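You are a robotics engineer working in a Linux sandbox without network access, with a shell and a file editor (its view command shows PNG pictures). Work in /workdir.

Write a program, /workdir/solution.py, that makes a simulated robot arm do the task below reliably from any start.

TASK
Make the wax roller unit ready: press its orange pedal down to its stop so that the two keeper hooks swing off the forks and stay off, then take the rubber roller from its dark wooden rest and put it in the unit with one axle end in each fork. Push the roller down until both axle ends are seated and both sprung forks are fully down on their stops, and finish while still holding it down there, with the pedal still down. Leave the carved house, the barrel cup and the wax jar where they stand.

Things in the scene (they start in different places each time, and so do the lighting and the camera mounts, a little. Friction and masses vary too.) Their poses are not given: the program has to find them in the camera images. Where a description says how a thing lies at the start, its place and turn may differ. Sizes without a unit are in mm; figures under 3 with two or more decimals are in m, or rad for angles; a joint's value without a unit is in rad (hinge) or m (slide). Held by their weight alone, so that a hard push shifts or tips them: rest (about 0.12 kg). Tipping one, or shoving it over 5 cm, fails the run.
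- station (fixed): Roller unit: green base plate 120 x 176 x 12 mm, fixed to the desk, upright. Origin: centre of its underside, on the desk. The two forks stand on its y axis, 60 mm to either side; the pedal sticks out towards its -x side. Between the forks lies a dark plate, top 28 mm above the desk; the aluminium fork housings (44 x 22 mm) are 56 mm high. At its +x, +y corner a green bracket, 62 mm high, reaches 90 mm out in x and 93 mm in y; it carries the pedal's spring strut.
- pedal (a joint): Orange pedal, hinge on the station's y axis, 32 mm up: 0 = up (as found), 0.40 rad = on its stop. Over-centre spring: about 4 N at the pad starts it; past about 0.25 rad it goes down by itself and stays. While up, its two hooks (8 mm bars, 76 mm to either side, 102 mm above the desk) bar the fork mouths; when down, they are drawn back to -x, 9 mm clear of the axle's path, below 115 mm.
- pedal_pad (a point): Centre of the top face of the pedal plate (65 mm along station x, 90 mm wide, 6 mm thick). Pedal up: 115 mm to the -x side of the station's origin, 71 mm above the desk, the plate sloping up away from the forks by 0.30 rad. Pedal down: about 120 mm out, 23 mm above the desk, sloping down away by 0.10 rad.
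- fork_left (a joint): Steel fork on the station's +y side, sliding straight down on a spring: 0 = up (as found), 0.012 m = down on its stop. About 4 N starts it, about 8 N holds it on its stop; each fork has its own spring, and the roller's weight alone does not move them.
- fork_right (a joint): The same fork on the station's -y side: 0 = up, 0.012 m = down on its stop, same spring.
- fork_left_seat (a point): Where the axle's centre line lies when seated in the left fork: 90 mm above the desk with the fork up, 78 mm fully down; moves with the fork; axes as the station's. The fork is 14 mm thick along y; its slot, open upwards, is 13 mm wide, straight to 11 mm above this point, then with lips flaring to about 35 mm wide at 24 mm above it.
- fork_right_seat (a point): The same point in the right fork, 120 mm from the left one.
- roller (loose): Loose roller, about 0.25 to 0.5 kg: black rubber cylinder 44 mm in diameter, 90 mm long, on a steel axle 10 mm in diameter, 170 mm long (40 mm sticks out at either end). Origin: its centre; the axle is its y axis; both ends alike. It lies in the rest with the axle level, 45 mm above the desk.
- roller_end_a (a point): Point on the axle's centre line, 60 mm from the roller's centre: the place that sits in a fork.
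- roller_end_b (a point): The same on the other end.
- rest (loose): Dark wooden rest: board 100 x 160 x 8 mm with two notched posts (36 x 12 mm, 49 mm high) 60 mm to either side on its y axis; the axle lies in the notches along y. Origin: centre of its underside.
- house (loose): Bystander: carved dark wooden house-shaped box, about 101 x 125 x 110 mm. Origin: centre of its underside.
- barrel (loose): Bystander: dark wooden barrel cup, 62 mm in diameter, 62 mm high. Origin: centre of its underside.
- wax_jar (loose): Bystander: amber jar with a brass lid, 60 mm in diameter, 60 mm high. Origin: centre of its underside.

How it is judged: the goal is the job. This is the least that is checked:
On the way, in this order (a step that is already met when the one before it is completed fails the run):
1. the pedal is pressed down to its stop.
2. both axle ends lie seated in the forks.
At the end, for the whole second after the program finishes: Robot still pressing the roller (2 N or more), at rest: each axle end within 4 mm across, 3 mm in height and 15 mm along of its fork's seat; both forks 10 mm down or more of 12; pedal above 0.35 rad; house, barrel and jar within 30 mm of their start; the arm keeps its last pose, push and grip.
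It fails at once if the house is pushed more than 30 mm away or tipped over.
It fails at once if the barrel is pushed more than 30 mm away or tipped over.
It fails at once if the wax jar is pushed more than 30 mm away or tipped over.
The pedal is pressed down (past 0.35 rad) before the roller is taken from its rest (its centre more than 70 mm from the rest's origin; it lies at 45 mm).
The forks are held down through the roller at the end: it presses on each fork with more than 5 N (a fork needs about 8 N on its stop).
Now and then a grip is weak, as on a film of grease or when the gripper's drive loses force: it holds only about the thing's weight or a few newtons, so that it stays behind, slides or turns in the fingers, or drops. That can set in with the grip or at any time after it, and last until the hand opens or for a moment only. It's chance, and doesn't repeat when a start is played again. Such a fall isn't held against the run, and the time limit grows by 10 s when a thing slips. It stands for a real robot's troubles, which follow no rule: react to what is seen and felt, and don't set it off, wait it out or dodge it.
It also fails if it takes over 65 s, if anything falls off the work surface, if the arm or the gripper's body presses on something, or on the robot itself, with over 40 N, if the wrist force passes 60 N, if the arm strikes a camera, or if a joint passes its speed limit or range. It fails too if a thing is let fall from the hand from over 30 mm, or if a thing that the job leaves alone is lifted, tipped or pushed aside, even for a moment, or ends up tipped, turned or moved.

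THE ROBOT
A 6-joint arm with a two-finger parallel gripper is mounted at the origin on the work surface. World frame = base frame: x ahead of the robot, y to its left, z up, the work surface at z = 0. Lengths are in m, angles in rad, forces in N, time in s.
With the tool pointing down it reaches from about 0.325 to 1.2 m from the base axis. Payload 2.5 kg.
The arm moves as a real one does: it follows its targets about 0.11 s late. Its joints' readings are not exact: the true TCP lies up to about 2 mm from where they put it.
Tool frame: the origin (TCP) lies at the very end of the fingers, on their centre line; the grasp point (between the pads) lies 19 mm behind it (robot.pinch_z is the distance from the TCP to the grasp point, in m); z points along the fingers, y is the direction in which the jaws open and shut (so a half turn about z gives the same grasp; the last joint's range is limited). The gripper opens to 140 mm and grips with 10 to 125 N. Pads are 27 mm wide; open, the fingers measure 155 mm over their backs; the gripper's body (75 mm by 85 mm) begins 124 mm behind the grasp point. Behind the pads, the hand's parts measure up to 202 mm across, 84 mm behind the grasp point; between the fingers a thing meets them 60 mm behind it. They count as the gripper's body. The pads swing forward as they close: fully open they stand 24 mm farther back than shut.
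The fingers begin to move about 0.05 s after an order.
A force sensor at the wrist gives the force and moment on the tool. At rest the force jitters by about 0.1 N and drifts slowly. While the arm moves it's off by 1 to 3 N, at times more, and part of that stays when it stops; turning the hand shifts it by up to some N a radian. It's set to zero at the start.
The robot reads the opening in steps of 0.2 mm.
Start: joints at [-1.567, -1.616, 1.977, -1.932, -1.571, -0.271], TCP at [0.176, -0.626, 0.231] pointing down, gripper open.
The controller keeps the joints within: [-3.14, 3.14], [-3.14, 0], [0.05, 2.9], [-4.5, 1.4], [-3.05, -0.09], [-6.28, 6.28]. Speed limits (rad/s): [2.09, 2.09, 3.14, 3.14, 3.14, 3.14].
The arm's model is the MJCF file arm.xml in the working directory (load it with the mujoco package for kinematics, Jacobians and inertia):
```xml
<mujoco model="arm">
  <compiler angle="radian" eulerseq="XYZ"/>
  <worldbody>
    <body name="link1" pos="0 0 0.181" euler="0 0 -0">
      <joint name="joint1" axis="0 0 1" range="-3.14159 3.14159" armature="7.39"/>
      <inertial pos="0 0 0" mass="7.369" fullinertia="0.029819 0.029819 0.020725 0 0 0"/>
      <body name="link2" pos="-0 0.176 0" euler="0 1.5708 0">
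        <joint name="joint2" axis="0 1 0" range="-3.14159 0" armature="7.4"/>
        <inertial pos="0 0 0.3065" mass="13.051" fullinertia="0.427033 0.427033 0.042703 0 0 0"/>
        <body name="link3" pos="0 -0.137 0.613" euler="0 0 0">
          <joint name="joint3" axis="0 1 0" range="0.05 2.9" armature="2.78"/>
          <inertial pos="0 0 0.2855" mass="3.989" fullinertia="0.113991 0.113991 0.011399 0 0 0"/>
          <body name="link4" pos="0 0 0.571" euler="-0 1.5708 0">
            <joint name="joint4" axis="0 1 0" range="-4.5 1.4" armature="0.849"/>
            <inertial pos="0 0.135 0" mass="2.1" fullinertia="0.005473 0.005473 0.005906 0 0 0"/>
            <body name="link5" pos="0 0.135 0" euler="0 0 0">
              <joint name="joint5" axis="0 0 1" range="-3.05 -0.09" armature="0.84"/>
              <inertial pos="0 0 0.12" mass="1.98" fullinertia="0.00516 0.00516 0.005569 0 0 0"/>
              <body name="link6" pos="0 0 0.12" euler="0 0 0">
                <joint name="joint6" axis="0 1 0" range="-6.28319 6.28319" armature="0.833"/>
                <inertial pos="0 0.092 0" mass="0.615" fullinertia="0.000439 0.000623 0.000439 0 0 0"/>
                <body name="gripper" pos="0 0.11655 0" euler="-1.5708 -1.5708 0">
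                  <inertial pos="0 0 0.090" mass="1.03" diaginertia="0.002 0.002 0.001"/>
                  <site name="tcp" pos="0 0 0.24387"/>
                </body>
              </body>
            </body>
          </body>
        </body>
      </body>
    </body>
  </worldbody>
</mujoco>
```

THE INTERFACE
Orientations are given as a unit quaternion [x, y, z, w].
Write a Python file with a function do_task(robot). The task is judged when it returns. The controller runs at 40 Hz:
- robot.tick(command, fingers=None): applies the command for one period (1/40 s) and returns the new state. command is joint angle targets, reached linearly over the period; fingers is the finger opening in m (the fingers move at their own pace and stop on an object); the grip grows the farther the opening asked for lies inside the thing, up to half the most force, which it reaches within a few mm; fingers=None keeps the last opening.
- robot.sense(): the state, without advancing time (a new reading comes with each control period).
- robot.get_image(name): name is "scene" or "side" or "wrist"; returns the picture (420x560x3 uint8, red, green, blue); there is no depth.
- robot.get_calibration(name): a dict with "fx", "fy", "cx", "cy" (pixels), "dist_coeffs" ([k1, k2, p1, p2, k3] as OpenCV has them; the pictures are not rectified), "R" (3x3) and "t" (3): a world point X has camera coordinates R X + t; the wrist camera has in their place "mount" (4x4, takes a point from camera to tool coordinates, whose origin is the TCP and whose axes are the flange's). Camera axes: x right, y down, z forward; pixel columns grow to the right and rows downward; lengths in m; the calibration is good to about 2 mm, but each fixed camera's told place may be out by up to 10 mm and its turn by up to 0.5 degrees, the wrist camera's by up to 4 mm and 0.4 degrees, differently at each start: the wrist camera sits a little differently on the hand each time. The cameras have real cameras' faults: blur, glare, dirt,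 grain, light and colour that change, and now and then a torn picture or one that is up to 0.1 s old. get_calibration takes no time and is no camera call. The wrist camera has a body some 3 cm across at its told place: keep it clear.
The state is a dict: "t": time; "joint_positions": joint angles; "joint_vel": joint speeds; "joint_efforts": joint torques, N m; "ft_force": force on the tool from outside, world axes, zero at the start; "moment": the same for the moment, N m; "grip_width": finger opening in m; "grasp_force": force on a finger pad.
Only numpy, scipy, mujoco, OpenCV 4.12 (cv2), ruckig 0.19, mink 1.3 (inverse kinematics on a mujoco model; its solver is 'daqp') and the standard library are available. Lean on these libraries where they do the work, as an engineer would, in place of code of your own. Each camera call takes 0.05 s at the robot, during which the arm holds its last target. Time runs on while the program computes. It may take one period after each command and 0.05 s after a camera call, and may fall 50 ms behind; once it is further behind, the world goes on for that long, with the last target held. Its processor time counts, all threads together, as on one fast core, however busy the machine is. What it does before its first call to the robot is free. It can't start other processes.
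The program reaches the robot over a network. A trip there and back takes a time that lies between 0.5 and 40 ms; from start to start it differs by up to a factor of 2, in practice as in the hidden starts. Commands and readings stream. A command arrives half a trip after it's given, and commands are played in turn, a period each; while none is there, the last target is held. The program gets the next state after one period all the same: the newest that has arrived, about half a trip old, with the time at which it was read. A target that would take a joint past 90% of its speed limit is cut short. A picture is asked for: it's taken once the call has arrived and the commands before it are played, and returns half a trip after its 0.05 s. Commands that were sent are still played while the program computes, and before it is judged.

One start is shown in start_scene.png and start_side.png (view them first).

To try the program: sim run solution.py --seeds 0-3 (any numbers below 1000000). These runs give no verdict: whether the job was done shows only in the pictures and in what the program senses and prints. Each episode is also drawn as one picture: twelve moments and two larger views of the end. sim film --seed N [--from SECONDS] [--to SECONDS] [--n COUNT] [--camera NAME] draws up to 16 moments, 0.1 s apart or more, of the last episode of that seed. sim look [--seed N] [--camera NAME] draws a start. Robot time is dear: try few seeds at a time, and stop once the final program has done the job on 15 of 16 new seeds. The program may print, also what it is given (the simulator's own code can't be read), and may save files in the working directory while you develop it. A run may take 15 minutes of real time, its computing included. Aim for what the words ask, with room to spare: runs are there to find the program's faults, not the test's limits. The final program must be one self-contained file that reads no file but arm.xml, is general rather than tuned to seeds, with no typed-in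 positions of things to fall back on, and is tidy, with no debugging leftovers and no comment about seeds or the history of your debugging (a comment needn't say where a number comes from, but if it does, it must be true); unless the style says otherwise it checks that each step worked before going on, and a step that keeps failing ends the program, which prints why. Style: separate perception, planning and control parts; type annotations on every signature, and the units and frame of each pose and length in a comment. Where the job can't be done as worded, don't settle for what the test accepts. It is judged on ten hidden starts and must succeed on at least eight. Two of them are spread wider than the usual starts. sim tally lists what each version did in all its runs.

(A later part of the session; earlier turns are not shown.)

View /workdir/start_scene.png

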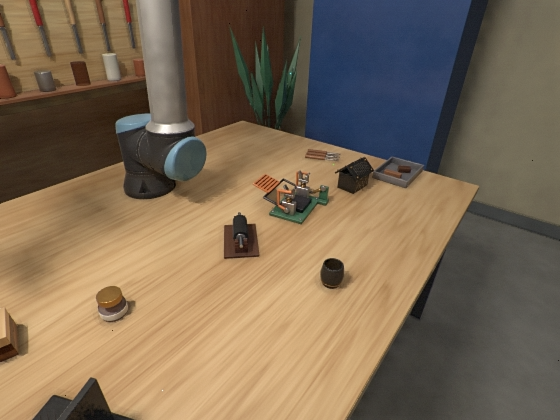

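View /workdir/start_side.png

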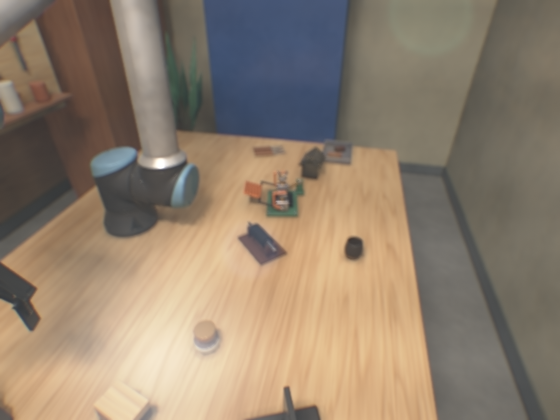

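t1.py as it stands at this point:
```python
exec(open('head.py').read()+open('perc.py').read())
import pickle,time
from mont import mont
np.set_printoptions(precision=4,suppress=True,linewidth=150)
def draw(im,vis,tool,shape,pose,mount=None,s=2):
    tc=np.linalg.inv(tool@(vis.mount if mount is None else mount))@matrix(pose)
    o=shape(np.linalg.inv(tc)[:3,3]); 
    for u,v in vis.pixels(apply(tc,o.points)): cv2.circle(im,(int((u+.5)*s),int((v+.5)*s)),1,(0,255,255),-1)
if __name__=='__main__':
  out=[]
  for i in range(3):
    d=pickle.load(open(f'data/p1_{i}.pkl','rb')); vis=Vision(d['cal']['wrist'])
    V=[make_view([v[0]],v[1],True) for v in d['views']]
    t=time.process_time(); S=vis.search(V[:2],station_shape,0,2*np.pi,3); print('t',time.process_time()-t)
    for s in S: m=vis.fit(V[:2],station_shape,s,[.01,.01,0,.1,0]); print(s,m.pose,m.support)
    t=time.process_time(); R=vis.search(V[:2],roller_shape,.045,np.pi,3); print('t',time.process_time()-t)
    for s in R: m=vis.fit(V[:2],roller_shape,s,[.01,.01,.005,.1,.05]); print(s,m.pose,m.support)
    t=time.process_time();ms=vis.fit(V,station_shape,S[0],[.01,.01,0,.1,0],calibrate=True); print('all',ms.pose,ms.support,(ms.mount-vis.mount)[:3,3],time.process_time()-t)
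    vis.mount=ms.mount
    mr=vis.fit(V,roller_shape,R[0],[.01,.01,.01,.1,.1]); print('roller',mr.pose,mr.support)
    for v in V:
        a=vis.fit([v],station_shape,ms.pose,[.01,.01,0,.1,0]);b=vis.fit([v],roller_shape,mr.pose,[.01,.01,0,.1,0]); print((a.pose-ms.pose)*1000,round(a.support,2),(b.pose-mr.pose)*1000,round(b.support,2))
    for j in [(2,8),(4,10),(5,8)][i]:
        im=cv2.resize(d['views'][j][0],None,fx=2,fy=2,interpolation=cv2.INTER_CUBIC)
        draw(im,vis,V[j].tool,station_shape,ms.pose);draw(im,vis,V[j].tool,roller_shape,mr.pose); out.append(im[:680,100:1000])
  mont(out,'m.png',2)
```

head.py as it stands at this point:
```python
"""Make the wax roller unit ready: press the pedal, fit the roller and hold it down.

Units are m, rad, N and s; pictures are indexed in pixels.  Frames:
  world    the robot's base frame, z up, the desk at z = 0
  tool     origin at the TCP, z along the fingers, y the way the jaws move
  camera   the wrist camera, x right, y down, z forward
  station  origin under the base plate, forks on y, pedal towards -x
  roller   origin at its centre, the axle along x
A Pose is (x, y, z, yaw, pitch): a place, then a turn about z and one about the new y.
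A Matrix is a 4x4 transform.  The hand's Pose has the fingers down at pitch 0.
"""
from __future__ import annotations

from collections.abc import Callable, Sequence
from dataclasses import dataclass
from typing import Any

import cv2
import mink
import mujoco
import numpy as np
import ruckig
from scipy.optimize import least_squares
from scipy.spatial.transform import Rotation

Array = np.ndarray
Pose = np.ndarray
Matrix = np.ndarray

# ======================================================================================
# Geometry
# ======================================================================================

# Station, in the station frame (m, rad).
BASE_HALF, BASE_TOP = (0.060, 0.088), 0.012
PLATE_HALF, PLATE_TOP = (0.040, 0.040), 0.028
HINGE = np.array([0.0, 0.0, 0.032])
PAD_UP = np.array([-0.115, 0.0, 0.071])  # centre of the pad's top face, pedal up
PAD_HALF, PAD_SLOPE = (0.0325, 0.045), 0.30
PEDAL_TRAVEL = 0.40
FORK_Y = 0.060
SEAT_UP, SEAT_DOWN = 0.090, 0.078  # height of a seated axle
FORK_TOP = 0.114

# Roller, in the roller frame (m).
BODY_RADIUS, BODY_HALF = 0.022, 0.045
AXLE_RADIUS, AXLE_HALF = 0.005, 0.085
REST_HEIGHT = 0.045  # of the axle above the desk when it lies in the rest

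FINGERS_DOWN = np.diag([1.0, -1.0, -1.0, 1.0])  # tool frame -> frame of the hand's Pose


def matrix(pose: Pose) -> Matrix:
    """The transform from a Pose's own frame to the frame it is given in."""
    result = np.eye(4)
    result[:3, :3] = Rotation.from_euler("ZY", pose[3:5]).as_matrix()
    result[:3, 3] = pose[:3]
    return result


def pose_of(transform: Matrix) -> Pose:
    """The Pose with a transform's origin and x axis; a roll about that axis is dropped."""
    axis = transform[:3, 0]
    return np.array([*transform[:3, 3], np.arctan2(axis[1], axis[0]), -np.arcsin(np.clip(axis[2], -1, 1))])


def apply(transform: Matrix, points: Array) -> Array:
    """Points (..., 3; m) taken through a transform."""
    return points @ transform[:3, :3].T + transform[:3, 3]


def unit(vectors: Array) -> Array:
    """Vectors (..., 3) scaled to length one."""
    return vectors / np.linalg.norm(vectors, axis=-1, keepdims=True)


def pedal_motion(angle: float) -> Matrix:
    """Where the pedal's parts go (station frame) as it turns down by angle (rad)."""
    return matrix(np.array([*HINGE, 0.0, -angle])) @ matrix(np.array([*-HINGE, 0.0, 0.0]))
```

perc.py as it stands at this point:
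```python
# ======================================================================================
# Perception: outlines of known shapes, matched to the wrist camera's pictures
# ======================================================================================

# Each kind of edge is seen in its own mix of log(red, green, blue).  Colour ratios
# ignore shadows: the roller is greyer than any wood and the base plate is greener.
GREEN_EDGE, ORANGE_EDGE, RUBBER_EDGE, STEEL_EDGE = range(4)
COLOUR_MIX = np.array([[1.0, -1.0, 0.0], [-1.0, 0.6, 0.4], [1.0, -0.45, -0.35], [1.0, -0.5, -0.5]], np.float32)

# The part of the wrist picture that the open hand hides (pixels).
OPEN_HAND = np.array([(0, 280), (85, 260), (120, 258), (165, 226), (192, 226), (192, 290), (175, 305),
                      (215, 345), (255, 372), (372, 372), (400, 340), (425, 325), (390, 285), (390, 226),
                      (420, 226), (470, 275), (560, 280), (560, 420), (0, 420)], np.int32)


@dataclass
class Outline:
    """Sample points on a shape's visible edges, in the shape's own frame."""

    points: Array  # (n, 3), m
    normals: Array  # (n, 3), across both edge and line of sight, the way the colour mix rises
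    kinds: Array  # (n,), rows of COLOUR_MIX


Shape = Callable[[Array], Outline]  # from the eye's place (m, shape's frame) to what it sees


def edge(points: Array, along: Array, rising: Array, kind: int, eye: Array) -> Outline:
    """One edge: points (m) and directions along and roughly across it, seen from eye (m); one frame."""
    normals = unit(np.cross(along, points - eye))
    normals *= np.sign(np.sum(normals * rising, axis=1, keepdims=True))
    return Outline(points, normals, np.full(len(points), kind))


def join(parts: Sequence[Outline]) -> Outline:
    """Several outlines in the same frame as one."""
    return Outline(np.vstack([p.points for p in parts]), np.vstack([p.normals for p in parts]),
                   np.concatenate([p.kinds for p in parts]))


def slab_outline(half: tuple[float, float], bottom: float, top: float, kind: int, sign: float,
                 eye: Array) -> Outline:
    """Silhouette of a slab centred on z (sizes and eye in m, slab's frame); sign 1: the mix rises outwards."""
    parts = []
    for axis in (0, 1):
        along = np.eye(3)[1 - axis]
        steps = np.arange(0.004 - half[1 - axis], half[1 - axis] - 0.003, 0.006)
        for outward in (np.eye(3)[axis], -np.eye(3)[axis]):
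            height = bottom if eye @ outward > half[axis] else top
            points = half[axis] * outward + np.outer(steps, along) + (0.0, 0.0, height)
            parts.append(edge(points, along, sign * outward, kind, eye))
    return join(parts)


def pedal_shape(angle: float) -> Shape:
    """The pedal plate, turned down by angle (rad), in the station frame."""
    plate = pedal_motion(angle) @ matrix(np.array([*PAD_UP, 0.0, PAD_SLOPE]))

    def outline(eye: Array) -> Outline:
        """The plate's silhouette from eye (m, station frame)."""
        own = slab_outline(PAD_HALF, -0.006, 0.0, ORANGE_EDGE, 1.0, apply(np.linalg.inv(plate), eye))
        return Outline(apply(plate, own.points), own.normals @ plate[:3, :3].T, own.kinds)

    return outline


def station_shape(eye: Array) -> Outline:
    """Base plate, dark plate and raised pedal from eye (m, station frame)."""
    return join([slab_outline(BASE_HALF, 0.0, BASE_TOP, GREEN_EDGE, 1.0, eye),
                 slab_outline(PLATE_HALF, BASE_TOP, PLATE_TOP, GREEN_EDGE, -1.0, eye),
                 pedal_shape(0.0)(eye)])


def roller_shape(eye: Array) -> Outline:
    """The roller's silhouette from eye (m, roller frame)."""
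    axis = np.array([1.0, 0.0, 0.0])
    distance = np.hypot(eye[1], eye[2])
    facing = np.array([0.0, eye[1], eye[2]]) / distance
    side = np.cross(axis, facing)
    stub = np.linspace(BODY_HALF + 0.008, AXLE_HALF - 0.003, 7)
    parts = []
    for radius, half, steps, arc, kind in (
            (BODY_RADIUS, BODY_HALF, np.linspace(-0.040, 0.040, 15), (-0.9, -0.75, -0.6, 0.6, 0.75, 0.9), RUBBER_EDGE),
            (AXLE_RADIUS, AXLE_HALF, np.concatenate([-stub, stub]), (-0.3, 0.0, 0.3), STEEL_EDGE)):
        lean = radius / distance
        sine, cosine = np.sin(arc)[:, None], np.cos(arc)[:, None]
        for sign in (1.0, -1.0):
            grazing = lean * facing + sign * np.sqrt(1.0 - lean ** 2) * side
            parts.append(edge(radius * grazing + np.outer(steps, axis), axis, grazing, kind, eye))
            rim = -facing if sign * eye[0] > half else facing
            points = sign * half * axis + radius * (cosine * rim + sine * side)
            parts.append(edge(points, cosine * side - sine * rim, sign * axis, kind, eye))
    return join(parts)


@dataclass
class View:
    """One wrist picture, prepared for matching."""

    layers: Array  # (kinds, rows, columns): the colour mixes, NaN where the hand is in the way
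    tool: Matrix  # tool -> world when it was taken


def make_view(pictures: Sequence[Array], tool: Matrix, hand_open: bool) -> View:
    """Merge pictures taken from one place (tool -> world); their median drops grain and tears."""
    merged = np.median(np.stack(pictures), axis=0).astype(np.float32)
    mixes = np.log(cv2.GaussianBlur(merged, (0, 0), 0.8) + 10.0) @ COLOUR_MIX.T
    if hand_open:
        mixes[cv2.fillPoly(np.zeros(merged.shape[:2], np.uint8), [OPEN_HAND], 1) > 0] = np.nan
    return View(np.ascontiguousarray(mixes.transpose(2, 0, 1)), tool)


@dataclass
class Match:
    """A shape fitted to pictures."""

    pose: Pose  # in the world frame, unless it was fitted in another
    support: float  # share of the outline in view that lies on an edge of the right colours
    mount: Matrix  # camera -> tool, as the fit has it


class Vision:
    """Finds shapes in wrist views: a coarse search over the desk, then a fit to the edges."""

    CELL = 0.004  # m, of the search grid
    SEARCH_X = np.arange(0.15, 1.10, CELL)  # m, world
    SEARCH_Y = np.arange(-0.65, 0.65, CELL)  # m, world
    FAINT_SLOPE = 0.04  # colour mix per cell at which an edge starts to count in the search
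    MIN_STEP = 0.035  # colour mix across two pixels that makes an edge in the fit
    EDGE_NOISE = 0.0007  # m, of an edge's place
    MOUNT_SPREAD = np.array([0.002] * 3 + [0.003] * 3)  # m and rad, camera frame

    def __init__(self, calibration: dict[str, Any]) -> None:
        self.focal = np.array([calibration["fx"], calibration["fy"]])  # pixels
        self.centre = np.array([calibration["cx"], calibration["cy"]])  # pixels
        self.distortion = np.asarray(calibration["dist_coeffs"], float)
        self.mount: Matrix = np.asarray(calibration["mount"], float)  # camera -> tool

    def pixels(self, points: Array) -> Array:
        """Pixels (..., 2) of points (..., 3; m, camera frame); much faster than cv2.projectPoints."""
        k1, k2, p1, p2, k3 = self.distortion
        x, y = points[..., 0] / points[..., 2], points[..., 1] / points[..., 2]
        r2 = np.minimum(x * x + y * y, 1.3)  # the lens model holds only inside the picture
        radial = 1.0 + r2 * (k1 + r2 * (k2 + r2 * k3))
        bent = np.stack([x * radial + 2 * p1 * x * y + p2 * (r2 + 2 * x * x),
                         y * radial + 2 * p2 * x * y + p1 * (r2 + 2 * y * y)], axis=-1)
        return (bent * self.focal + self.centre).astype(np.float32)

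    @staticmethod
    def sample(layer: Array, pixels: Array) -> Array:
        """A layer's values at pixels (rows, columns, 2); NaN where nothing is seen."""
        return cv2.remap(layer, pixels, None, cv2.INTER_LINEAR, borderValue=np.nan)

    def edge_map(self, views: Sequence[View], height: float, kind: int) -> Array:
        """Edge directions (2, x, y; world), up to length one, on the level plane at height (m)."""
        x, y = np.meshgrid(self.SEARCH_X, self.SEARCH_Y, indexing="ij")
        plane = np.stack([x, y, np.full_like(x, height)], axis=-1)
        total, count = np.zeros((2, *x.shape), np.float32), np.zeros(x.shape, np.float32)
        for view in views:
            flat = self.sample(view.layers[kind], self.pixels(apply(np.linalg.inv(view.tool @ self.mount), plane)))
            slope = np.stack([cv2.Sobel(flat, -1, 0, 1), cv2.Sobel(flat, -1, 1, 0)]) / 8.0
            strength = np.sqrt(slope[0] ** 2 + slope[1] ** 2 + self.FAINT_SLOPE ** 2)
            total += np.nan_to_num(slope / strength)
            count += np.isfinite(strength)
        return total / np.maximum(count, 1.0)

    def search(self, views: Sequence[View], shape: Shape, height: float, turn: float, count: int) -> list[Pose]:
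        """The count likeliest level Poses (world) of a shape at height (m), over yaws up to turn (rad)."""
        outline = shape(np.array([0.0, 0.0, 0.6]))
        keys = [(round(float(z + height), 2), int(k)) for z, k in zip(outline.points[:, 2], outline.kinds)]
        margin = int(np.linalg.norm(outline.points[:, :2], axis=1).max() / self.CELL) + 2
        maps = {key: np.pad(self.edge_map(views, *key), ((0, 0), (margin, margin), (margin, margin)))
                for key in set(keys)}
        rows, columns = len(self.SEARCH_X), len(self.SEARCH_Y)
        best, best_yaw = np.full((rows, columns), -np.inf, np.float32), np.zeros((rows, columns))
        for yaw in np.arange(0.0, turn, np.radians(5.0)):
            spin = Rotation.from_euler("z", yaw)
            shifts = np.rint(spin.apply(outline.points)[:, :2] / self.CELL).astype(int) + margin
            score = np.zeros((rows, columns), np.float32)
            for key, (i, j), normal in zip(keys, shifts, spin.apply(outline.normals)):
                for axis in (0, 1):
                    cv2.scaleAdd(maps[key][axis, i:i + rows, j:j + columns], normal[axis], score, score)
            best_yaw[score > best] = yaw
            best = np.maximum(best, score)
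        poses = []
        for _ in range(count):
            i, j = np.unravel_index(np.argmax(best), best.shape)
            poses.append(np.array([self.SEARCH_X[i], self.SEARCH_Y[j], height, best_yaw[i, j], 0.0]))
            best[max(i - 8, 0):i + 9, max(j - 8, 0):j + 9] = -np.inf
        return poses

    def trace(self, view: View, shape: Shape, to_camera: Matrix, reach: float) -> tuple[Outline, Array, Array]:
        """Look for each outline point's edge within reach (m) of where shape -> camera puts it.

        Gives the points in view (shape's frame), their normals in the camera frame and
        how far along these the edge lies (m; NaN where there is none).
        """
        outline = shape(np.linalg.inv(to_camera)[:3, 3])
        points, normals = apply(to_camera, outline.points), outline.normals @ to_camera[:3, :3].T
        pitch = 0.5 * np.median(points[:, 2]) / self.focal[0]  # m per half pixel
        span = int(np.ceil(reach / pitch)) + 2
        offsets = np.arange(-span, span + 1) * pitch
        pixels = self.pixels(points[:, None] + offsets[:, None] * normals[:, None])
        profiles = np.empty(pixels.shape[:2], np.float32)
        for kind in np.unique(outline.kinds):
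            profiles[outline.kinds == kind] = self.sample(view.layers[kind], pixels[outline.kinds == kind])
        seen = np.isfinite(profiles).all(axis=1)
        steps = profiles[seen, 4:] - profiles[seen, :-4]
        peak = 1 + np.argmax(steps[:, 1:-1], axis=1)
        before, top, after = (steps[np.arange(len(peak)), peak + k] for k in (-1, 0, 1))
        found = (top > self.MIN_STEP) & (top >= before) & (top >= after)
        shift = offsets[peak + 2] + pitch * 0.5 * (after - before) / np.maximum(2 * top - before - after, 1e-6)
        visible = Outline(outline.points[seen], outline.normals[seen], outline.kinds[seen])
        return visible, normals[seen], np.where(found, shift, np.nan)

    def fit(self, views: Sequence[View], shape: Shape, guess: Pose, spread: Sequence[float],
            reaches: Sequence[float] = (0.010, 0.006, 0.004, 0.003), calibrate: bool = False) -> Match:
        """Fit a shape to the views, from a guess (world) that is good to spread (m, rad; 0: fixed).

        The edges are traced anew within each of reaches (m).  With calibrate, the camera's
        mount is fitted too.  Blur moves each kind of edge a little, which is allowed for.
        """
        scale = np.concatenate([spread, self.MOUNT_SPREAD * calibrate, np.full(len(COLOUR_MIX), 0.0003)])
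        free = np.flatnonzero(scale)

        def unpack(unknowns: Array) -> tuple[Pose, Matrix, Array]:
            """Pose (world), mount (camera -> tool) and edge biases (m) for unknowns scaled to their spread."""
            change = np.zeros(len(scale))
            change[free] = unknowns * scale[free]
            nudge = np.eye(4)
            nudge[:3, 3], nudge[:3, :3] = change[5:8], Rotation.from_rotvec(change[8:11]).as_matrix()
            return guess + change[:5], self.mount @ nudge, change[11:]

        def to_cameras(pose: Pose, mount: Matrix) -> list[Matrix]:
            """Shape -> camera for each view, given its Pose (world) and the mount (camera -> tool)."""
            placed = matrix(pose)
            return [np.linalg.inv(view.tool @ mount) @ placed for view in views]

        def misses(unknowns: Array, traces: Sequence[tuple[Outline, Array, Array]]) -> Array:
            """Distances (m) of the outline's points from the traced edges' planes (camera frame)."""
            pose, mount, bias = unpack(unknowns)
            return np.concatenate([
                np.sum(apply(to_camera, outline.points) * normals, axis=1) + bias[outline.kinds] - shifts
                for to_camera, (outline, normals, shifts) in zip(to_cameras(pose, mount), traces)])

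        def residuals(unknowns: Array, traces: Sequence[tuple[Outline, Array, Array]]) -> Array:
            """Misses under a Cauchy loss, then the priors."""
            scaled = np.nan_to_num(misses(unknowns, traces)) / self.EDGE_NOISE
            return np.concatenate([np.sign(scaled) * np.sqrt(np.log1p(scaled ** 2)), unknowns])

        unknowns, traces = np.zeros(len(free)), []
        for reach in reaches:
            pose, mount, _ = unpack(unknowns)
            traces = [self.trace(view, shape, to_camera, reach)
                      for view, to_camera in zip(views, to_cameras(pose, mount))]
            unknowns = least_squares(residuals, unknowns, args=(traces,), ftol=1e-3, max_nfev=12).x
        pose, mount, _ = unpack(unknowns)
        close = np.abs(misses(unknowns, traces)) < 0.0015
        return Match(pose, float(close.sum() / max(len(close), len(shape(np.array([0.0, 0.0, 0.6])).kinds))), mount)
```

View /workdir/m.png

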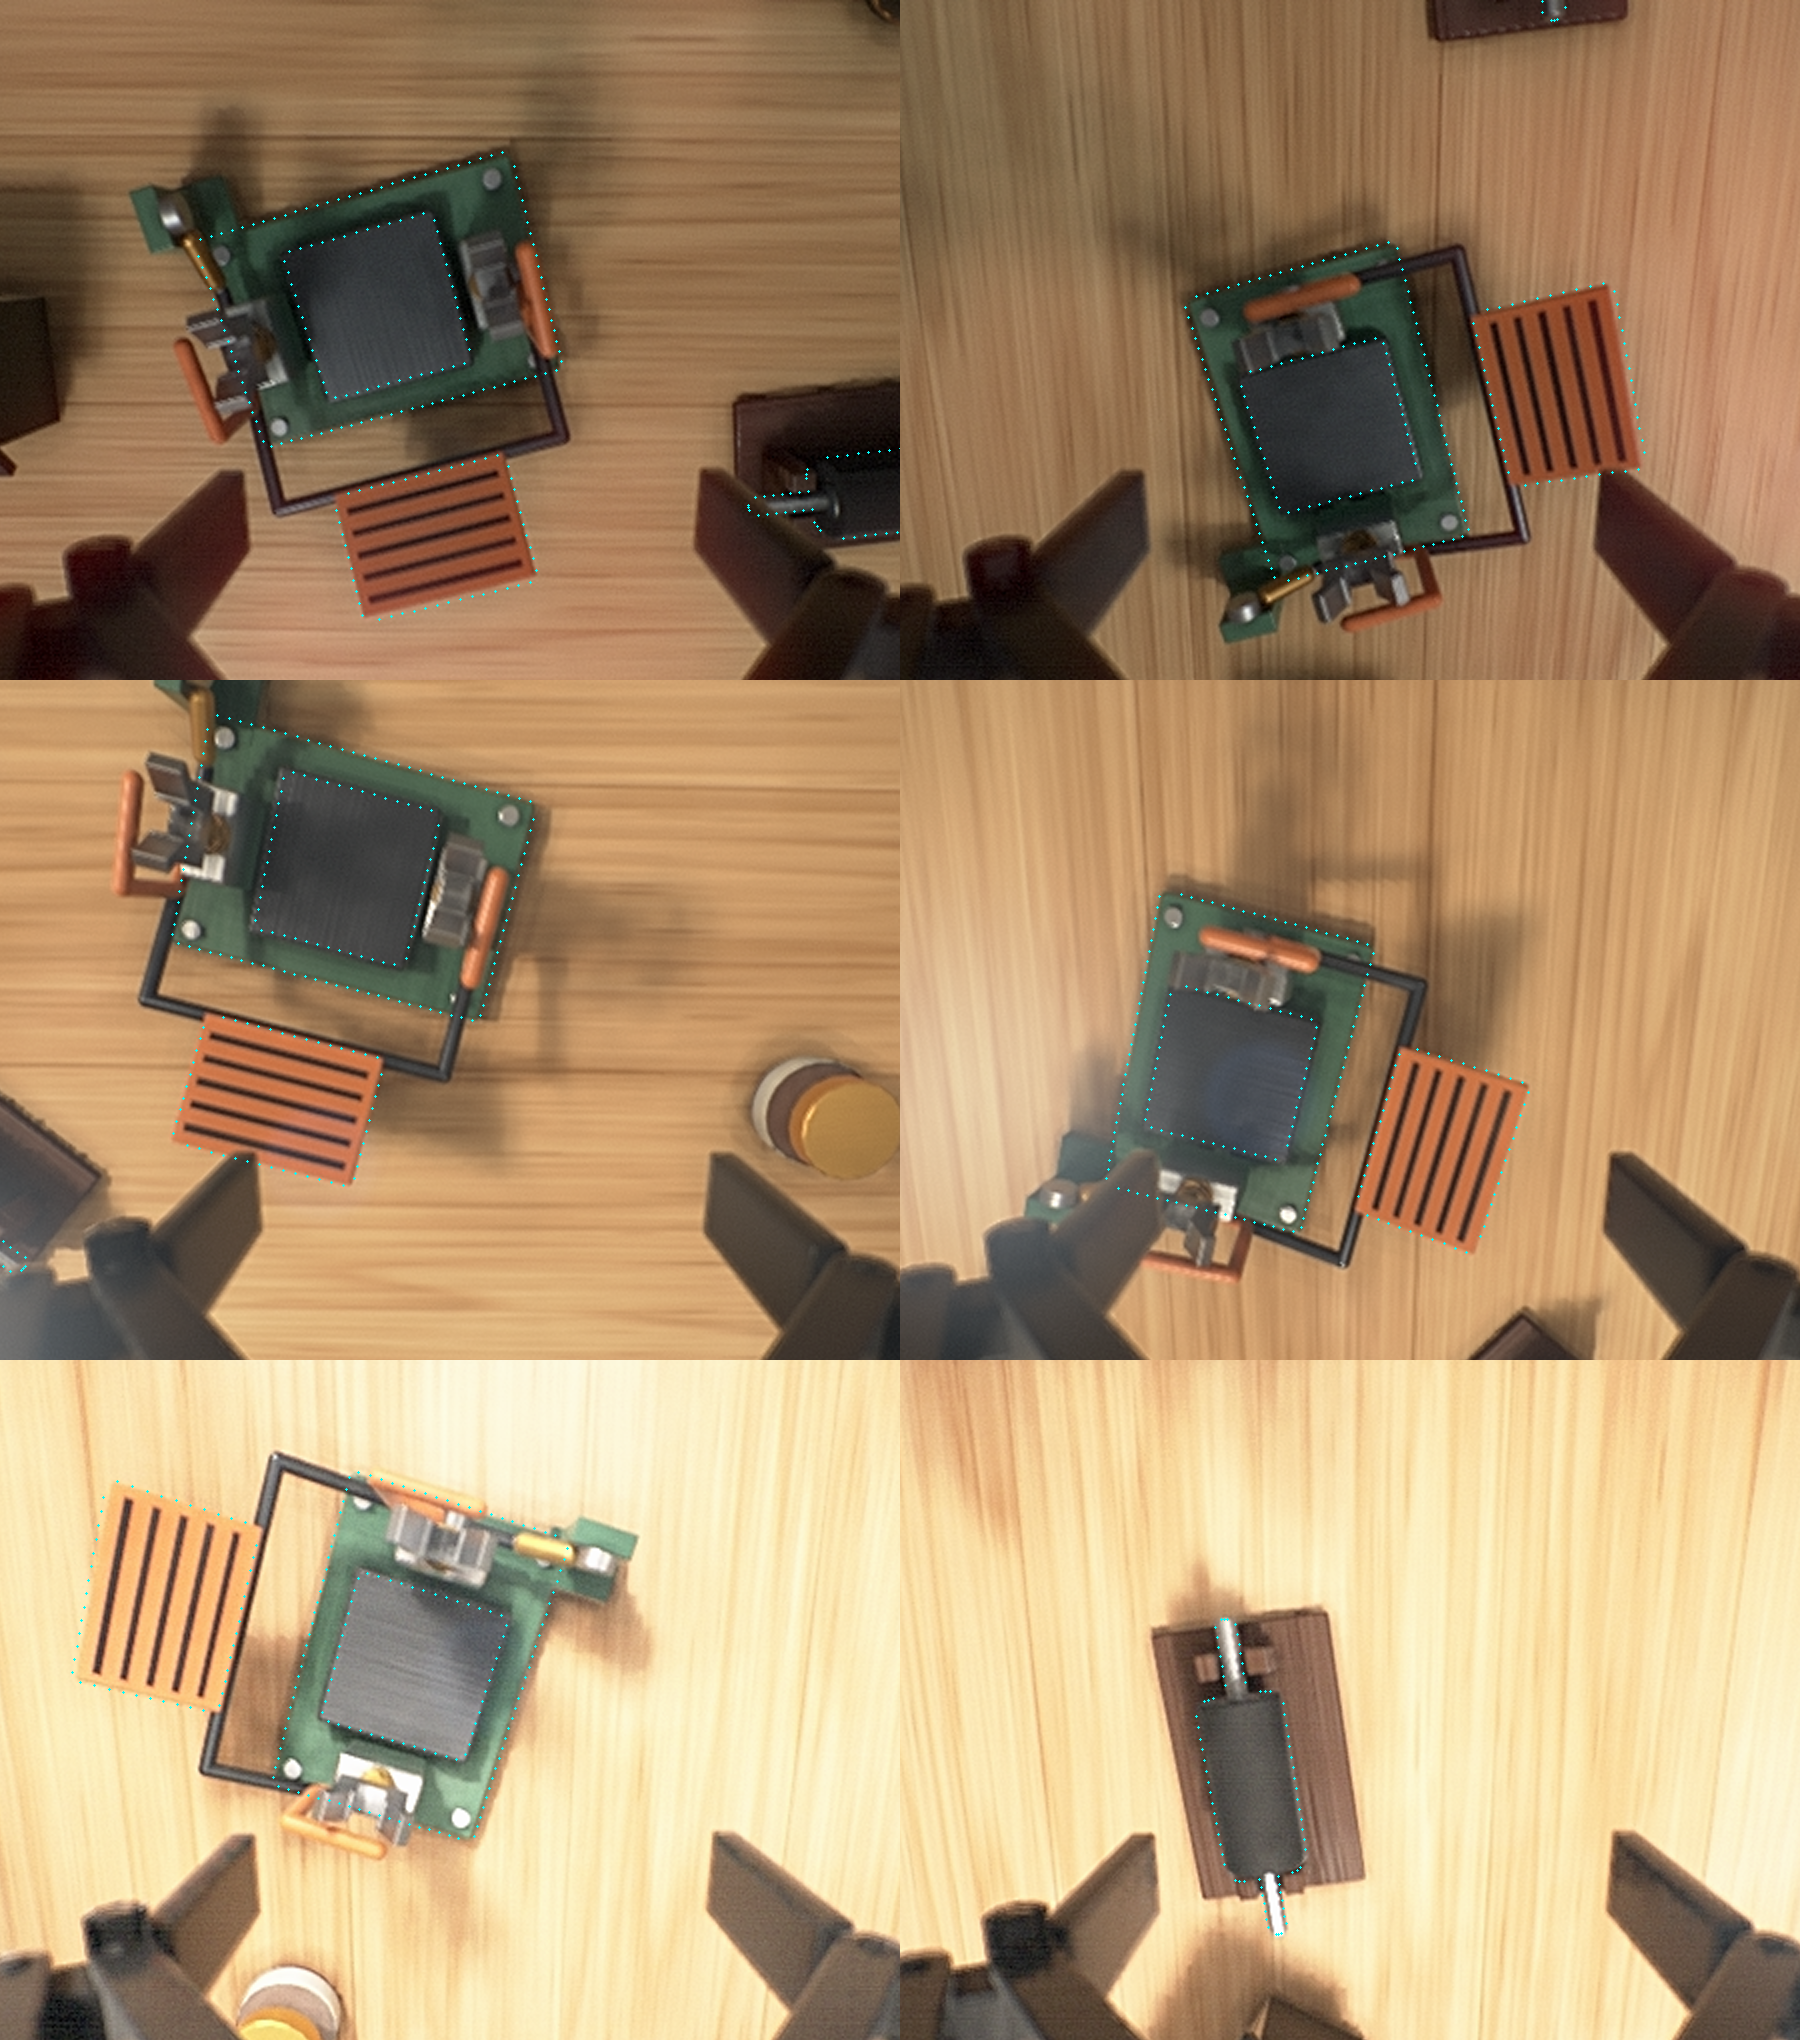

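```bash
cd /workdir; cat > t2.py <<'E'
exec(open('t1.py').read().split("if __name__")[0])
PLATE_HALF=(0.040,0.042)
for i in range(3):
    d=pickle.load(open(f'data/p1_{i}.pkl','rb')); vis=Vision(d['cal']['wrist'])
    V=[make_view([v[0]],v[1],True) for v in d['views']]
    S=vis.search(V[:2],station_shape,0,2*np.pi,1)
    ms=vis.fit(V,station_shape,S[0],[.01,.01,0,.1,0],calibrate=True); vis.mount=ms.mount; print(ms.support)
    P=[];N=[];D=[]
    for v in V[2:]:
        o,n,s=vis.trace(v,station_shape,np.linalg.inv(v.tool@vis.mount)@matrix(ms.pose),.004); P.append(o.points);N.append(o.normals);D.append(s)
    P,N,D=np.vstack(P),np.vstack(N),np.concatenate(D)
    for name,sel in [('base',(P[:,0]>-.061)&((abs(P[:,0])>.059)|(abs(P[:,1])>.08))),('plate',(abs(P[:,0])<.045)&(abs(P[:,1])<.05)),('pedal',P[:,0]<-.07)]:
        print(name,[ (round(np.nanmedian(D[sel&(N[:,a]*sg>.7)])*1000,2),round(np.mean(np.isfinite(D[sel&(N[:,a]*sg>.7)])),2)) for a in (0,1) for sg in (1,-1)])
E
python t2.py | sed 's/np.float64//g'
```

```text
0.5894273127753304
base [((-0.9), (0.91)), ((0.22), (0.99)), ((-0.08), (0.52)), ((-2.65), (0.84))]
plate [((-3.25), (0.95)), ((-2.24), (1.0)), ((-0.27), (0.68)), ((-0.6), (1.0))]
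pedal [((1.98), (1.0)), ((-0.81), (1.0)), ((-0.57), (1.0)), ((-0.53), (1.0))]
0.7561813186813187
base [((-1.24), (0.9)), ((-0.65), (0.97)), ((-1.1), (0.8)), ((-0.87), (0.82))]
plate [((-2.42), (1.0)), ((-1.5), (1.0)), ((0.27), (0.77)), ((-0.95), (0.62))]
pedal [((1.83), (1.0)), ((-0.56), (1.0)), ((-0.05), (1.0)), ((0.26), (1.0))]
0.7031125299281724
base [((-0.86), (0.87)), ((-0.54), (0.97)), ((-1.26), (0.82)), ((-0.95), (0.84))]
plate [((-2.41), (1.0)), ((-2.24), (1.0)), ((0.03), (1.0)), ((-0.67), (0.85))]
pedal [((3.0), (1.0)), ((-1.05), (1.0)), ((0.03), (1.0)), ((-0.07), (1.0))]
```

```bash
cd /workdir; python - <<'E'
s=open('head.py').read().replace("PLATE_HALF, PLATE_TOP = (0.040, 0.040)","PLATE_HALF, PLATE_TOP = (0.042, 0.042)"); open('head.py','w').write(s)
s=open('perc.py').read()
s=s.replace("""GREEN_EDGE, ORANGE_EDGE, RUBBER_EDGE, STEEL_EDGE = range(4)
COLOUR_MIX = np.array([[1.0, -1.0, 0.0], [-1.0, 0.6, 0.4], [1.0, -0.45, -0.35], [1.0, -0.5, -0.5]], np.float32)""",
"""# Every mix rises from the inside of its part to the outside.
BASE_EDGE, PLATE_EDGE, PEDAL_EDGE, RUBBER_EDGE, STEEL_EDGE = range(5)
COLOUR_MIX = np.array([[1.0, -1.0, 0.0], [-1.0, 1.0, 0.0], [-1.0, 0.6, 0.4],
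                       [1.0, -0.45, -0.35], [1.0, -0.5, -0.5]], np.float32)""")
s=s.replace("""kind: int, sign: float,
                 eye: Array) -> Outline:
    \"\"\"Silhouette of a slab centred on z (sizes and eye in m, slab's frame); sign 1: the mix rises outwards.\"\"\"""","""kind: int, eye: Array) -> Outline:
    \"\"\"Silhouette of a slab centred on the z axis (sizes and eye in m, slab's frame).\"\"\"""")
s=s.replace("along, sign * outward, kind","along, outward, kind").replace("ORANGE_EDGE, 1.0,","PEDAL_EDGE,").replace("GREEN_EDGE, 1.0,","BASE_EDGE,").replace("GREEN_EDGE, -1.0,","PLATE_EDGE,")
s=s.replace("""        return Outline(apply(plate, own.points), own.normals @ plate[:3, :3].T, own.kinds)""","""        clear = own.points[:, 0] < PAD_HALF[0] - 0.001  # a bar runs along the inner edge
        return Outline(apply(plate, own.points[clear]), own.normals[clear] @ plate[:3, :3].T, own.kinds[clear])""")
s=s.replace("the way the colour mix rises","pointing outwards").replace("rising","outward")
open('perc.py','w').write(s)
E
cat > plan.py <<'E'
# ======================================================================================
# Planning: where the hand goes.  All Poses are in the world frame.
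# ======================================================================================

SURVEY_HEIGHT = 0.42  # m, TCP above the desk
TRAVEL_HEIGHT = 0.16  # m, TCP above the desk; clears the house and the forks
CARRY_HEIGHT = 0.155  # m, axle above the desk; clears them too, yet keeps a fall short
LOOK_AHEAD = 0.05  # m along tool x to the spot that the camera sees best, clear of the fingers


def survey_poses() -> list[Pose]:
    """Hand Poses whose pictures together cover the desk in front of the robot."""
    return [np.array([0.60, y, SURVEY_HEIGHT, -np.pi / 2, 0.0]) for y in (-0.20, 0.07, 0.34)]


def nearest_turn(pose: Pose, hand_yaw: float) -> Pose:
    """The Pose, or its twin turned end for end, that takes the least turning from hand_yaw (rad)."""
    wanted = float(np.clip(hand_yaw, -np.pi, np.pi))  # keeps the last joint well within its range
    halves = round((wanted - pose[3]) / np.pi)
    return np.array([*pose[:3], pose[3] + halves * np.pi, pose[4] * (-1.0) ** halves])


def at_height(pose: Pose, height: float) -> Pose:
    """The same Pose at another height (m)."""
    return np.array([pose[0], pose[1], height, pose[3], pose[4]])


def shifted(pose: Pose, offset: Sequence[float]) -> Pose:
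    """The Pose moved by offset (m, in its own frame)."""
    return np.array([*apply(matrix(pose), np.asarray(offset)), pose[3], pose[4]])


def look_pose(target: Pose, sideways: float = 0.0) -> Pose:
    """Hand Pose for a close picture of target, with its yaw, from sideways (m) along its y."""
    return shifted(np.array([target[0], target[1], TRAVEL_HEIGHT, target[3], 0.0]), (-LOOK_AHEAD, sideways, 0.0))


def along_forks(station: Pose, point: Sequence[float], hand_yaw: float) -> Pose:
    """Pose at point (m, station frame), x along the line of the forks, nearest to hand_yaw (rad)."""
    return nearest_turn(shifted(station, point) + (0.0, 0.0, 0.0, np.pi / 2, 0.0), hand_yaw)


def station_look_poses(station: Pose, hand_yaw: float) -> list[Pose]:
    """Two close looks half a turn apart, which tell the camera's mounting error from the station's place."""
    first = along_forks(station, (-0.03, 0.0, 0.0), hand_yaw)
    return [look_pose(first), look_pose(first - (0.0, 0.0, 0.0, np.copysign(np.pi, first[3]), 0.0))]


def pedal_stop_pose(station: Pose, hand_yaw: float) -> Pose:
    """Hand Pose with the shut fingertips on the pad when the pedal is on its stop."""
    return along_forks(station, apply(pedal_motion(PEDAL_TRAVEL), PAD_UP), hand_yaw)


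def grasp_depth(roller: Pose) -> float:
    """How far (m) the TCP reaches past the axle: less for a roller that lies on the desk or a board."""
    return 0.022 if roller[2] > REST_HEIGHT - 0.006 else 0.016


def lies_in_forks(roller: Pose, station: Pose) -> bool:
    """Whether both axle ends lie in the forks' slots."""
    ends = apply(np.linalg.inv(matrix(station)) @ matrix(roller), np.array([[FORK_Y, 0, 0], [-FORK_Y, 0, 0]]))
    misses = np.abs(np.abs(ends) - (0.0, FORK_Y, SEAT_UP))
    return bool(np.all(misses < (0.005, 0.012, 0.010)))


E
cat > ctrl.py <<'E'
# ======================================================================================
# Control
# ======================================================================================

PERIOD = 1.0 / 40.0  # s
LAG = 0.20  # s, by which the arm has caught up with its target, network included
WIDE_OPEN, SHUT = 0.140, 0.0  # m, finger openings


class StepFailed(Exception):
    """A step did not work; the message says why."""


class Kinematics:
    """Forward and inverse kinematics of the TCP."""

    def __init__(self) -> None:
        self.configuration = mink.Configuration(mujoco.MjModel.from_xml_path("arm.xml"))
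        self.task = mink.FrameTask("tcp", "site", position_cost=1.0, orientation_cost=1.0)
        self.limits = [mink.ConfigurationLimit(self.configuration.model)]

    def tool(self, joints: Array) -> Matrix:
        """Tool -> world at the joint angles (rad)."""
        self.configuration.update(joints)
        return self.configuration.get_transform_frame_to_world("tcp", "site").as_matrix()

    def joints(self, pose: Pose, near: Array) -> Array:
        """Joint angles (rad), close to near (rad), that put the hand at pose (world)."""
        self.configuration.update(near)
        self.task.set_target(mink.SE3.from_matrix(matrix(pose) @ FINGERS_DOWN))
        for _ in range(12):
            change = mink.solve_ik(self.configuration, [self.task], 1.0, "daqp", damping=1e-9, limits=self.limits)
            self.configuration.integrate_inplace(change, 1.0)
            if np.linalg.norm(self.task.compute_error(self.configuration)) < 1e-5:
                return self.configuration.q.copy()
        raise StepFailed(f"the arm cannot reach {np.round(pose, 3)}")


class Arm:
    """Straight-line moves, force-led moves and the fingers."""

    SPEED = np.array([0.55, 0.55, 0.55, 2.0, 1.0])  # m/s and rad/s, per entry of a Pose
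    ACCELERATION = np.array([1.4, 1.4, 1.4, 5.0, 3.0])  # m/s^2 and rad/s^2
    JERK = 8.0 * ACCELERATION  # m/s^3 and rad/s^3

    def __init__(self, robot: Any, kinematics: Kinematics) -> None:
        self.robot, self.kinematics = robot, kinematics
        self.state: dict[str, Any] = robot.sense()
        self.command = np.array(self.state["joint_positions"])  # rad
        self.target: Pose = self.pose()  # world
        self.zero = np.zeros(6)  # N and N m, world axes

    def tool(self) -> Matrix:
        """Tool -> world, as the joints read."""
        return self.kinematics.tool(self.state["joint_positions"])

    def pose(self) -> Pose:
        """The hand's Pose (world), as the joints read."""
        return pose_of(self.tool())

    def wrench(self) -> Array:
        """Force (N) and moment (N m) on the tool since the last tare, world axes."""
        return np.concatenate([self.state["ft_force"], self.state["moment"]]) - self.zero

    def step(self, target: Pose, fingers: float | None = None) -> None:
        """One control period towards target (world), with a new finger opening (m) if given."""
        self.command = self.kinematics.joints(target, self.command)
        self.target = np.array(target)
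        self.state = self.robot.tick(self.command, fingers)

    def hold(self, duration: float) -> Array:
        """Stand for duration (s); gives the mean wrench (N, N m; world axes)."""
        readings = []
        for _ in range(round(duration / PERIOD)):
            self.step(self.target)
            readings.append(self.wrench())
        return np.mean(readings, axis=0)

    def tare(self) -> None:
        """Come to rest and take the wrench there as zero."""
        self.hold(LAG)
        self.zero = self.zero + self.hold(0.1)

    def move(self, goal: Pose, pace: float = 1.0, fingers: float | None = None,
             stop: Callable[[], bool] | None = None) -> bool:
        """Go straight to goal (world) at pace times full speed; False if stop() cut the move short."""
        motion, wish, now = ruckig.Ruckig(5, PERIOD), ruckig.InputParameter(5), ruckig.OutputParameter(5)
        wish.current_position, wish.target_position = list(self.target), list(goal)
        wish.max_velocity = list(pace * self.SPEED)
        wish.max_acceleration, wish.max_jerk = list(self.ACCELERATION), list(self.JERK)
        wish.synchronization = ruckig.Synchronization.Phase
        stopped, result = False, ruckig.Result.Working
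        while result == ruckig.Result.Working:
            result = motion.update(wish, now)
            now.pass_to_input(wish)
            self.step(np.array(now.new_position), fingers)
            if not stopped and stop is not None and stop():
                stopped = True
                wish.control_interface = ruckig.ControlInterface.Velocity
                wish.max_acceleration, wish.max_jerk = list(2.0 * self.ACCELERATION), list(8.0 * self.JERK)
        return not stopped

    def lower(self, goal: Pose, pace: float, limit: float, fingers: float | None = None) -> bool:
        """Move to goal (world); on meeting a force over limit (N), back off and give False."""
        if self.move(goal, pace, fingers, lambda: np.linalg.norm(self.wrench()[:3]) > limit):
            return True
        self.step(at_height(self.target, self.pose()[2] + 0.001))
        return False

    def set_fingers(self, opening: float) -> None:
        """Order a finger opening (m) and wait until the fingers stand still."""
        widths = []
        for _ in range(round(2.5 / PERIOD)):
            self.step(self.target, opening)
            widths.append(self.state["grip_width"])
            if len(widths) > 10 and np.ptp(widths[-5:]) < 0.0005:
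                return

    def push_down(self, force: float, floor: float, comply: bool = False,
                  stop: Callable[[], bool] | None = None) -> bool:
        """Sink until the hand meets a steady force (N); False at height floor (m, world) or on stop().

        With comply, the hand gives way across the axle, in yaw and in pitch, so that
        the roller finds the forks' slots and loads both alike.
        """
        start, steady = self.target, 0
        for _ in range(round(8.0 / PERIOD)):
            axes = matrix(self.target)[:3, :3]
            wrench = self.wrench()
            shortfall = force - wrench[2]
            steady = steady + 1 if abs(shortfall) < 0.12 * force else 0
            if steady >= 8:
                return True
            if self.target[2] < floor or (stop is not None and stop()):
                return False
            speed = np.zeros(5)  # m/s and rad/s
            speed[2] = -np.clip(0.0004 * shortfall, -0.01, 0.012)
            if comply:
                speed[:3] += axes[:, 1] * 0.0005 * beyond(wrench[:3] @ axes[:, 1], 1.5)
                speed[3] = 0.10 * beyond(wrench[5], 0.05)
            self.step(self.target + speed * PERIOD)
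        return False


def beyond(value: float, band: float) -> float:
    """The part of value outside a dead band about zero."""
    return float(value - np.clip(value, -band, band))


E
cat > task.py <<'E'
# ======================================================================================
# The job
# ======================================================================================

GRASP_OPEN = 0.075  # m, fingers' opening on the way down to the roller
GRASP_SHUT = 0.034  # m, far enough inside the roller for the full grip
PEDAL_FORCE = 10.0  # N
SEAT_FORCE = 30.0  # N, for both forks; they need 16


class Job:
    """The steps of the job, each checked before the next.  All Poses are in the world frame."""

    def __init__(self, robot: Any, kinematics: Kinematics) -> None:
        self.robot = robot
        self.vision = Vision(robot.get_calibration("wrist"))
        self.arm = Arm(robot, kinematics)

    def run(self) -> None:
        views = self.survey()
        station = self.locate_station(views)
        self.press_pedal(station)
        roller = self.locate_roller(views)
        depth = self.grasp(roller)
        self.carry(station, depth)
        self.seat(station, depth)

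    def look(self, pose: Pose, hand_open: bool = True) -> View:
        self.arm.move(pose, fingers=WIDE_OPEN if hand_open else None)
        self.arm.hold(LAG + 0.1)
        pictures = [self.robot.get_image("wrist") for _ in range(3)]
        self.arm.hold(PERIOD)
        return make_view(pictures, self.arm.tool(), hand_open)

    def survey(self) -> list[View]:
        return [self.look(pose) for pose in survey_poses()]

    def locate_station(self, survey: Sequence[View]) -> Pose:
        spread = (0.01, 0.01, 0.0, 0.1, 0.0)
        guess = self.vision.search(survey, station_shape, 0.0, 2 * np.pi, 1)[0]
        rough = self.vision.fit(survey, station_shape, guess, spread)
        views = [self.look(pose) for pose in station_look_poses(rough.pose, self.arm.target[3])]
        match = self.vision.fit([*survey, *views], station_shape, rough.pose, spread, calibrate=True)
        print('station', rough.pose, rough.support, match.pose, match.support, (match.mount-self.vision.mount)[:3,3])
        self.vision.mount = match.mount
        return match.pose

    def press_pedal(self, station: Pose) -> None:
        arm = self.arm
        stop = pedal_stop_pose(station, arm.target[3])
        arm.move(at_height(stop, TRAVEL_HEIGHT), fingers=SHUT)
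        arm.move(at_height(stop, PAD_UP[2] + 0.025))
        arm.set_fingers(SHUT)
        arm.tare()
        print('lower', arm.lower(at_height(stop, stop[2] + 0.005), 0.12, 15.0), arm.state['t'])
        print('push', arm.push_down(PEDAL_FORCE, stop[2] - 0.008), arm.pose()[2], arm.state['t'])
        arm.move(at_height(stop, TRAVEL_HEIGHT))
        view = self.look(look_pose(stop))
        print([self.vision.fit([view], pedal_shape(a), station, (0.001, 0.001, 0, 0, 0), (0.004,)).support for a in (0, .2, .3,.4)])

    def locate_roller(self, survey: Sequence[View]) -> Pose:
        spread = (0.01, 0.01, 0.0, 0.1, 0.0)
        fits = [self.vision.fit(survey, roller_shape, g, spread) for g in self.vision.search(survey, roller_shape, REST_HEIGHT, np.pi, 3)]
        print([(f.pose, f.support) for f in fits])
        rough = nearest_turn(max(fits, key=lambda f: f.support).pose, self.arm.target[3])
        views = [self.look(look_pose(rough, side)) for side in (-0.05, 0.05)]
        match = self.vision.fit(views, roller_shape, rough, spread)
        print('roller', match.pose, match.support, self.vision.fit(views, roller_shape, rough, (.01,.01,.02,.1,.3)).pose)
        return match.pose

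    def grasp(self, roller: Pose) -> float:
        arm = self.arm
        depth = grasp_depth(roller)
        grip = shifted(roller, (0.0, 0.0, -depth))
        arm.move(at_height(grip, TRAVEL_HEIGHT), fingers=GRASP_OPEN)
        arm.move(at_height(grip, grip[2] + 0.06))
        arm.tare()
        print('down', arm.lower(grip, 0.15, 8.0), arm.state['t'])
        arm.set_fingers(GRASP_SHUT)
        print('grip', arm.state['grip_width'], arm.state['grasp_force'], arm.wrench(), arm.state['t'])
        return depth

    def carry(self, station: Pose, depth: float) -> None:
        arm = self.arm
        self.look(at_height(arm.target, CARRY_HEIGHT - depth), False)
        print('weight', arm.wrench(), arm.state['t'])
        self.look(along_forks(station, (0.0, 0.0, CARRY_HEIGHT - depth), arm.target[3]), False)

    def seat(self, station: Pose, depth: float) -> None:
        arm = self.arm
        arm.tare()
        print('lower', arm.lower(at_height(arm.target, SEAT_UP + 0.012 - depth), 0.07, 6.0), arm.state['t'])
        print('push', arm.push_down(SEAT_FORCE, SEAT_DOWN - depth - 0.008, True), arm.pose()[2] + depth, arm.wrench(), arm.state['t'])
        print(arm.hold(1.), arm.wrench())
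        self.look(arm.target, False)


def do_task(robot: Any) -> None:
    """Do the job; if a step keeps failing, say why and stop."""
    try:
        Job(robot, Kinematics()).run()
    except StepFailed as failure:
        print(f"Stopped: {failure}")
E
cat > harness.py <<'E'


# ---- development harness
import pickle as _pk, os as _os
np.set_printoptions(precision=4, suppress=True, linewidth=170)
_do = do_task
class _R:
    def __init__(s, r): s.r=r; s.log=[]; s.ims=[]; s.f=None; s.pinch_z=r.pinch_z; s.hook=globals().get('_hook')
    def sense(s): return s.r.sense()
    def get_calibration(s, n): return s.r.get_calibration(n)
    def tick(s, q, f=None):
        if f is not None: s.f=f
        if s.hook: f=s.hook(s,q,s.f)
        st=s.r.tick(q,f); s.log.append((np.array(q),s.f,st)); return st
    def get_image(s, n):
        im=s.r.get_image(n); s.ims.append((len(s.log),im)); return im
def do_task(robot):
    r=_R(robot)
    try: _do(r)
    finally:
        cal=robot.get_calibration('wrist'); tag='%s_%04d'%(_TAG,int(abs(r.ims[0][1].astype(int).sum()))%10000)
        _pk.dump(dict(log=r.log,ims=r.ims,cal=cal),open(f'data/{tag}.pkl','wb')); print('log',tag,'t',r.log[-1][2]['t'])
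E
cat > mk.sh <<'E'
cat head.py perc.py plan.py ctrl.py task.py > solution.py
(cat solution.py; echo "_TAG='$1'"; cat harness.py $2) > dev.py
E
sh mk.sh a; sim run dev.py --seeds 0-1
```

```text
seed 0: ran (32.91 s, 0.68 s of it while the program computed)
  peaks (forces smoothed over 0.04 s; joint_speed as a share of its limit): {'wrist_N': 29.18, 'joint_speed': 0.67}
  printed:
    station [ 0.5503 -0.1972  0.      5.9893  0.    ] 0.7770034843205574 [ 0.5485 -0.2004  0.      5.9894  0.    ] 0.799079754601227 [ 0.0012 -0.0015 -0.0018]
    lower True 12.7917
    push True 0.023067623991399444 14.6667
    [0.23529411764705882, 0.5882352941176471, 0.47058823529411764, 0.4117647058823529]
    [(array([0.6438, 0.2587, 0.045 , 1.7019, 0.    ]), 0.8294117647058824), (array([ 0.5781, -0.2527,  0.045 ,  1.1788,  0.    ]), 0.25), (array([ 0.5562, -0.2958,  0.045 ,  1.0679,  0.    ]), 0.15789473684210525)]
    roller [0.6431 0.2585 0.045  1.7081 0.    ] 0.8289473684210527 [ 0.6431  0.2585  0.0464  1.7068 -0.0158]
    down True 22.0083
    grip 0.041291999999999995 62.00584382750094 [-1.0154 -0.0444  4.7361 -0.0858  0.3757  0.0944] 22.3333
    weight [-0.0057  0.3618 -3.9707  0.0149  0.      0.0139] 23.525
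    lower True 27.2
    push True 0.07993606172569126 [-3.5929  8.193  28.5604  2.7538  1.2122 -0.034 ] 30.075
    [-0.5128  7.2269 25.2959  2.3877  0.1431 -0.0288] [-0.4197  7.1607 25.2706  2.3725  0.096  -0.0366]
    log a_5413 t 31.6
seed 1: ran (31.97 s, 0.72 s of it while the program computed)
  peaks (forces smoothed over 0.04 s; joint_speed as a share of its limit): {'wrist_N': 25.14, 'joint_speed': 0.67}
  printed:
    station [0.604  0.2699 0.     0.2636 0.    ] 0.6292682926829268 [0.5994 0.2667 0.     0.2658 0.    ] 0.7567917205692108 [-0.0001  0.0027 -0.0017]
    lower True 12.4083
    push True 0.023102490245289514 14.2333
    [0.6470588235294118, 0.7941176470588235, 0.8529411764705882, 0.7352941176470589]
    [(array([ 0.5036, -0.0204,  0.045 ,  1.6947,  0.    ]), 0.6973684210526315), (array([ 0.5384, -0.0622,  0.045 ,  1.4646,  0.    ]), 0.18421052631578946), (array([0.6515, 0.3279, 0.045 , 1.5686, 0.    ]), 0.29605263157894735)]
    roller [ 0.5041 -0.02    0.045   1.6935  0.    ] 0.8947368421052632 [ 0.5041 -0.0199  0.0462  1.6944 -0.001 ]
    down True 21.2667
    grip 0.041291999999999995 61.09712362289429 [-3.9816  1.0126  9.5523  0.3903  1.2987 -0.0468] 21.5667
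    weight [ 0.0042 -0.0384 -4.3901 -0.0081 -0.0033  0.0025] 22.7583
    lower True 26.0917
    push True 0.07814619612501042 [-5.5588 -0.3982 27.1624 -0.2952  2.0499 -0.0196] 29.1667
    [-4.1244  0.0563 26.0195 -0.079   1.5265 -0.0173] [-3.9837  0.0352 25.9825 -0.0757  1.5071 -0.0154]
    log a_2534 t 30.675
seed 0 drawn, picture: /workdir/pics/film_6_0.png
seed 1 drawn, picture: /workdir/pics/film_6_1.png
2 run
```

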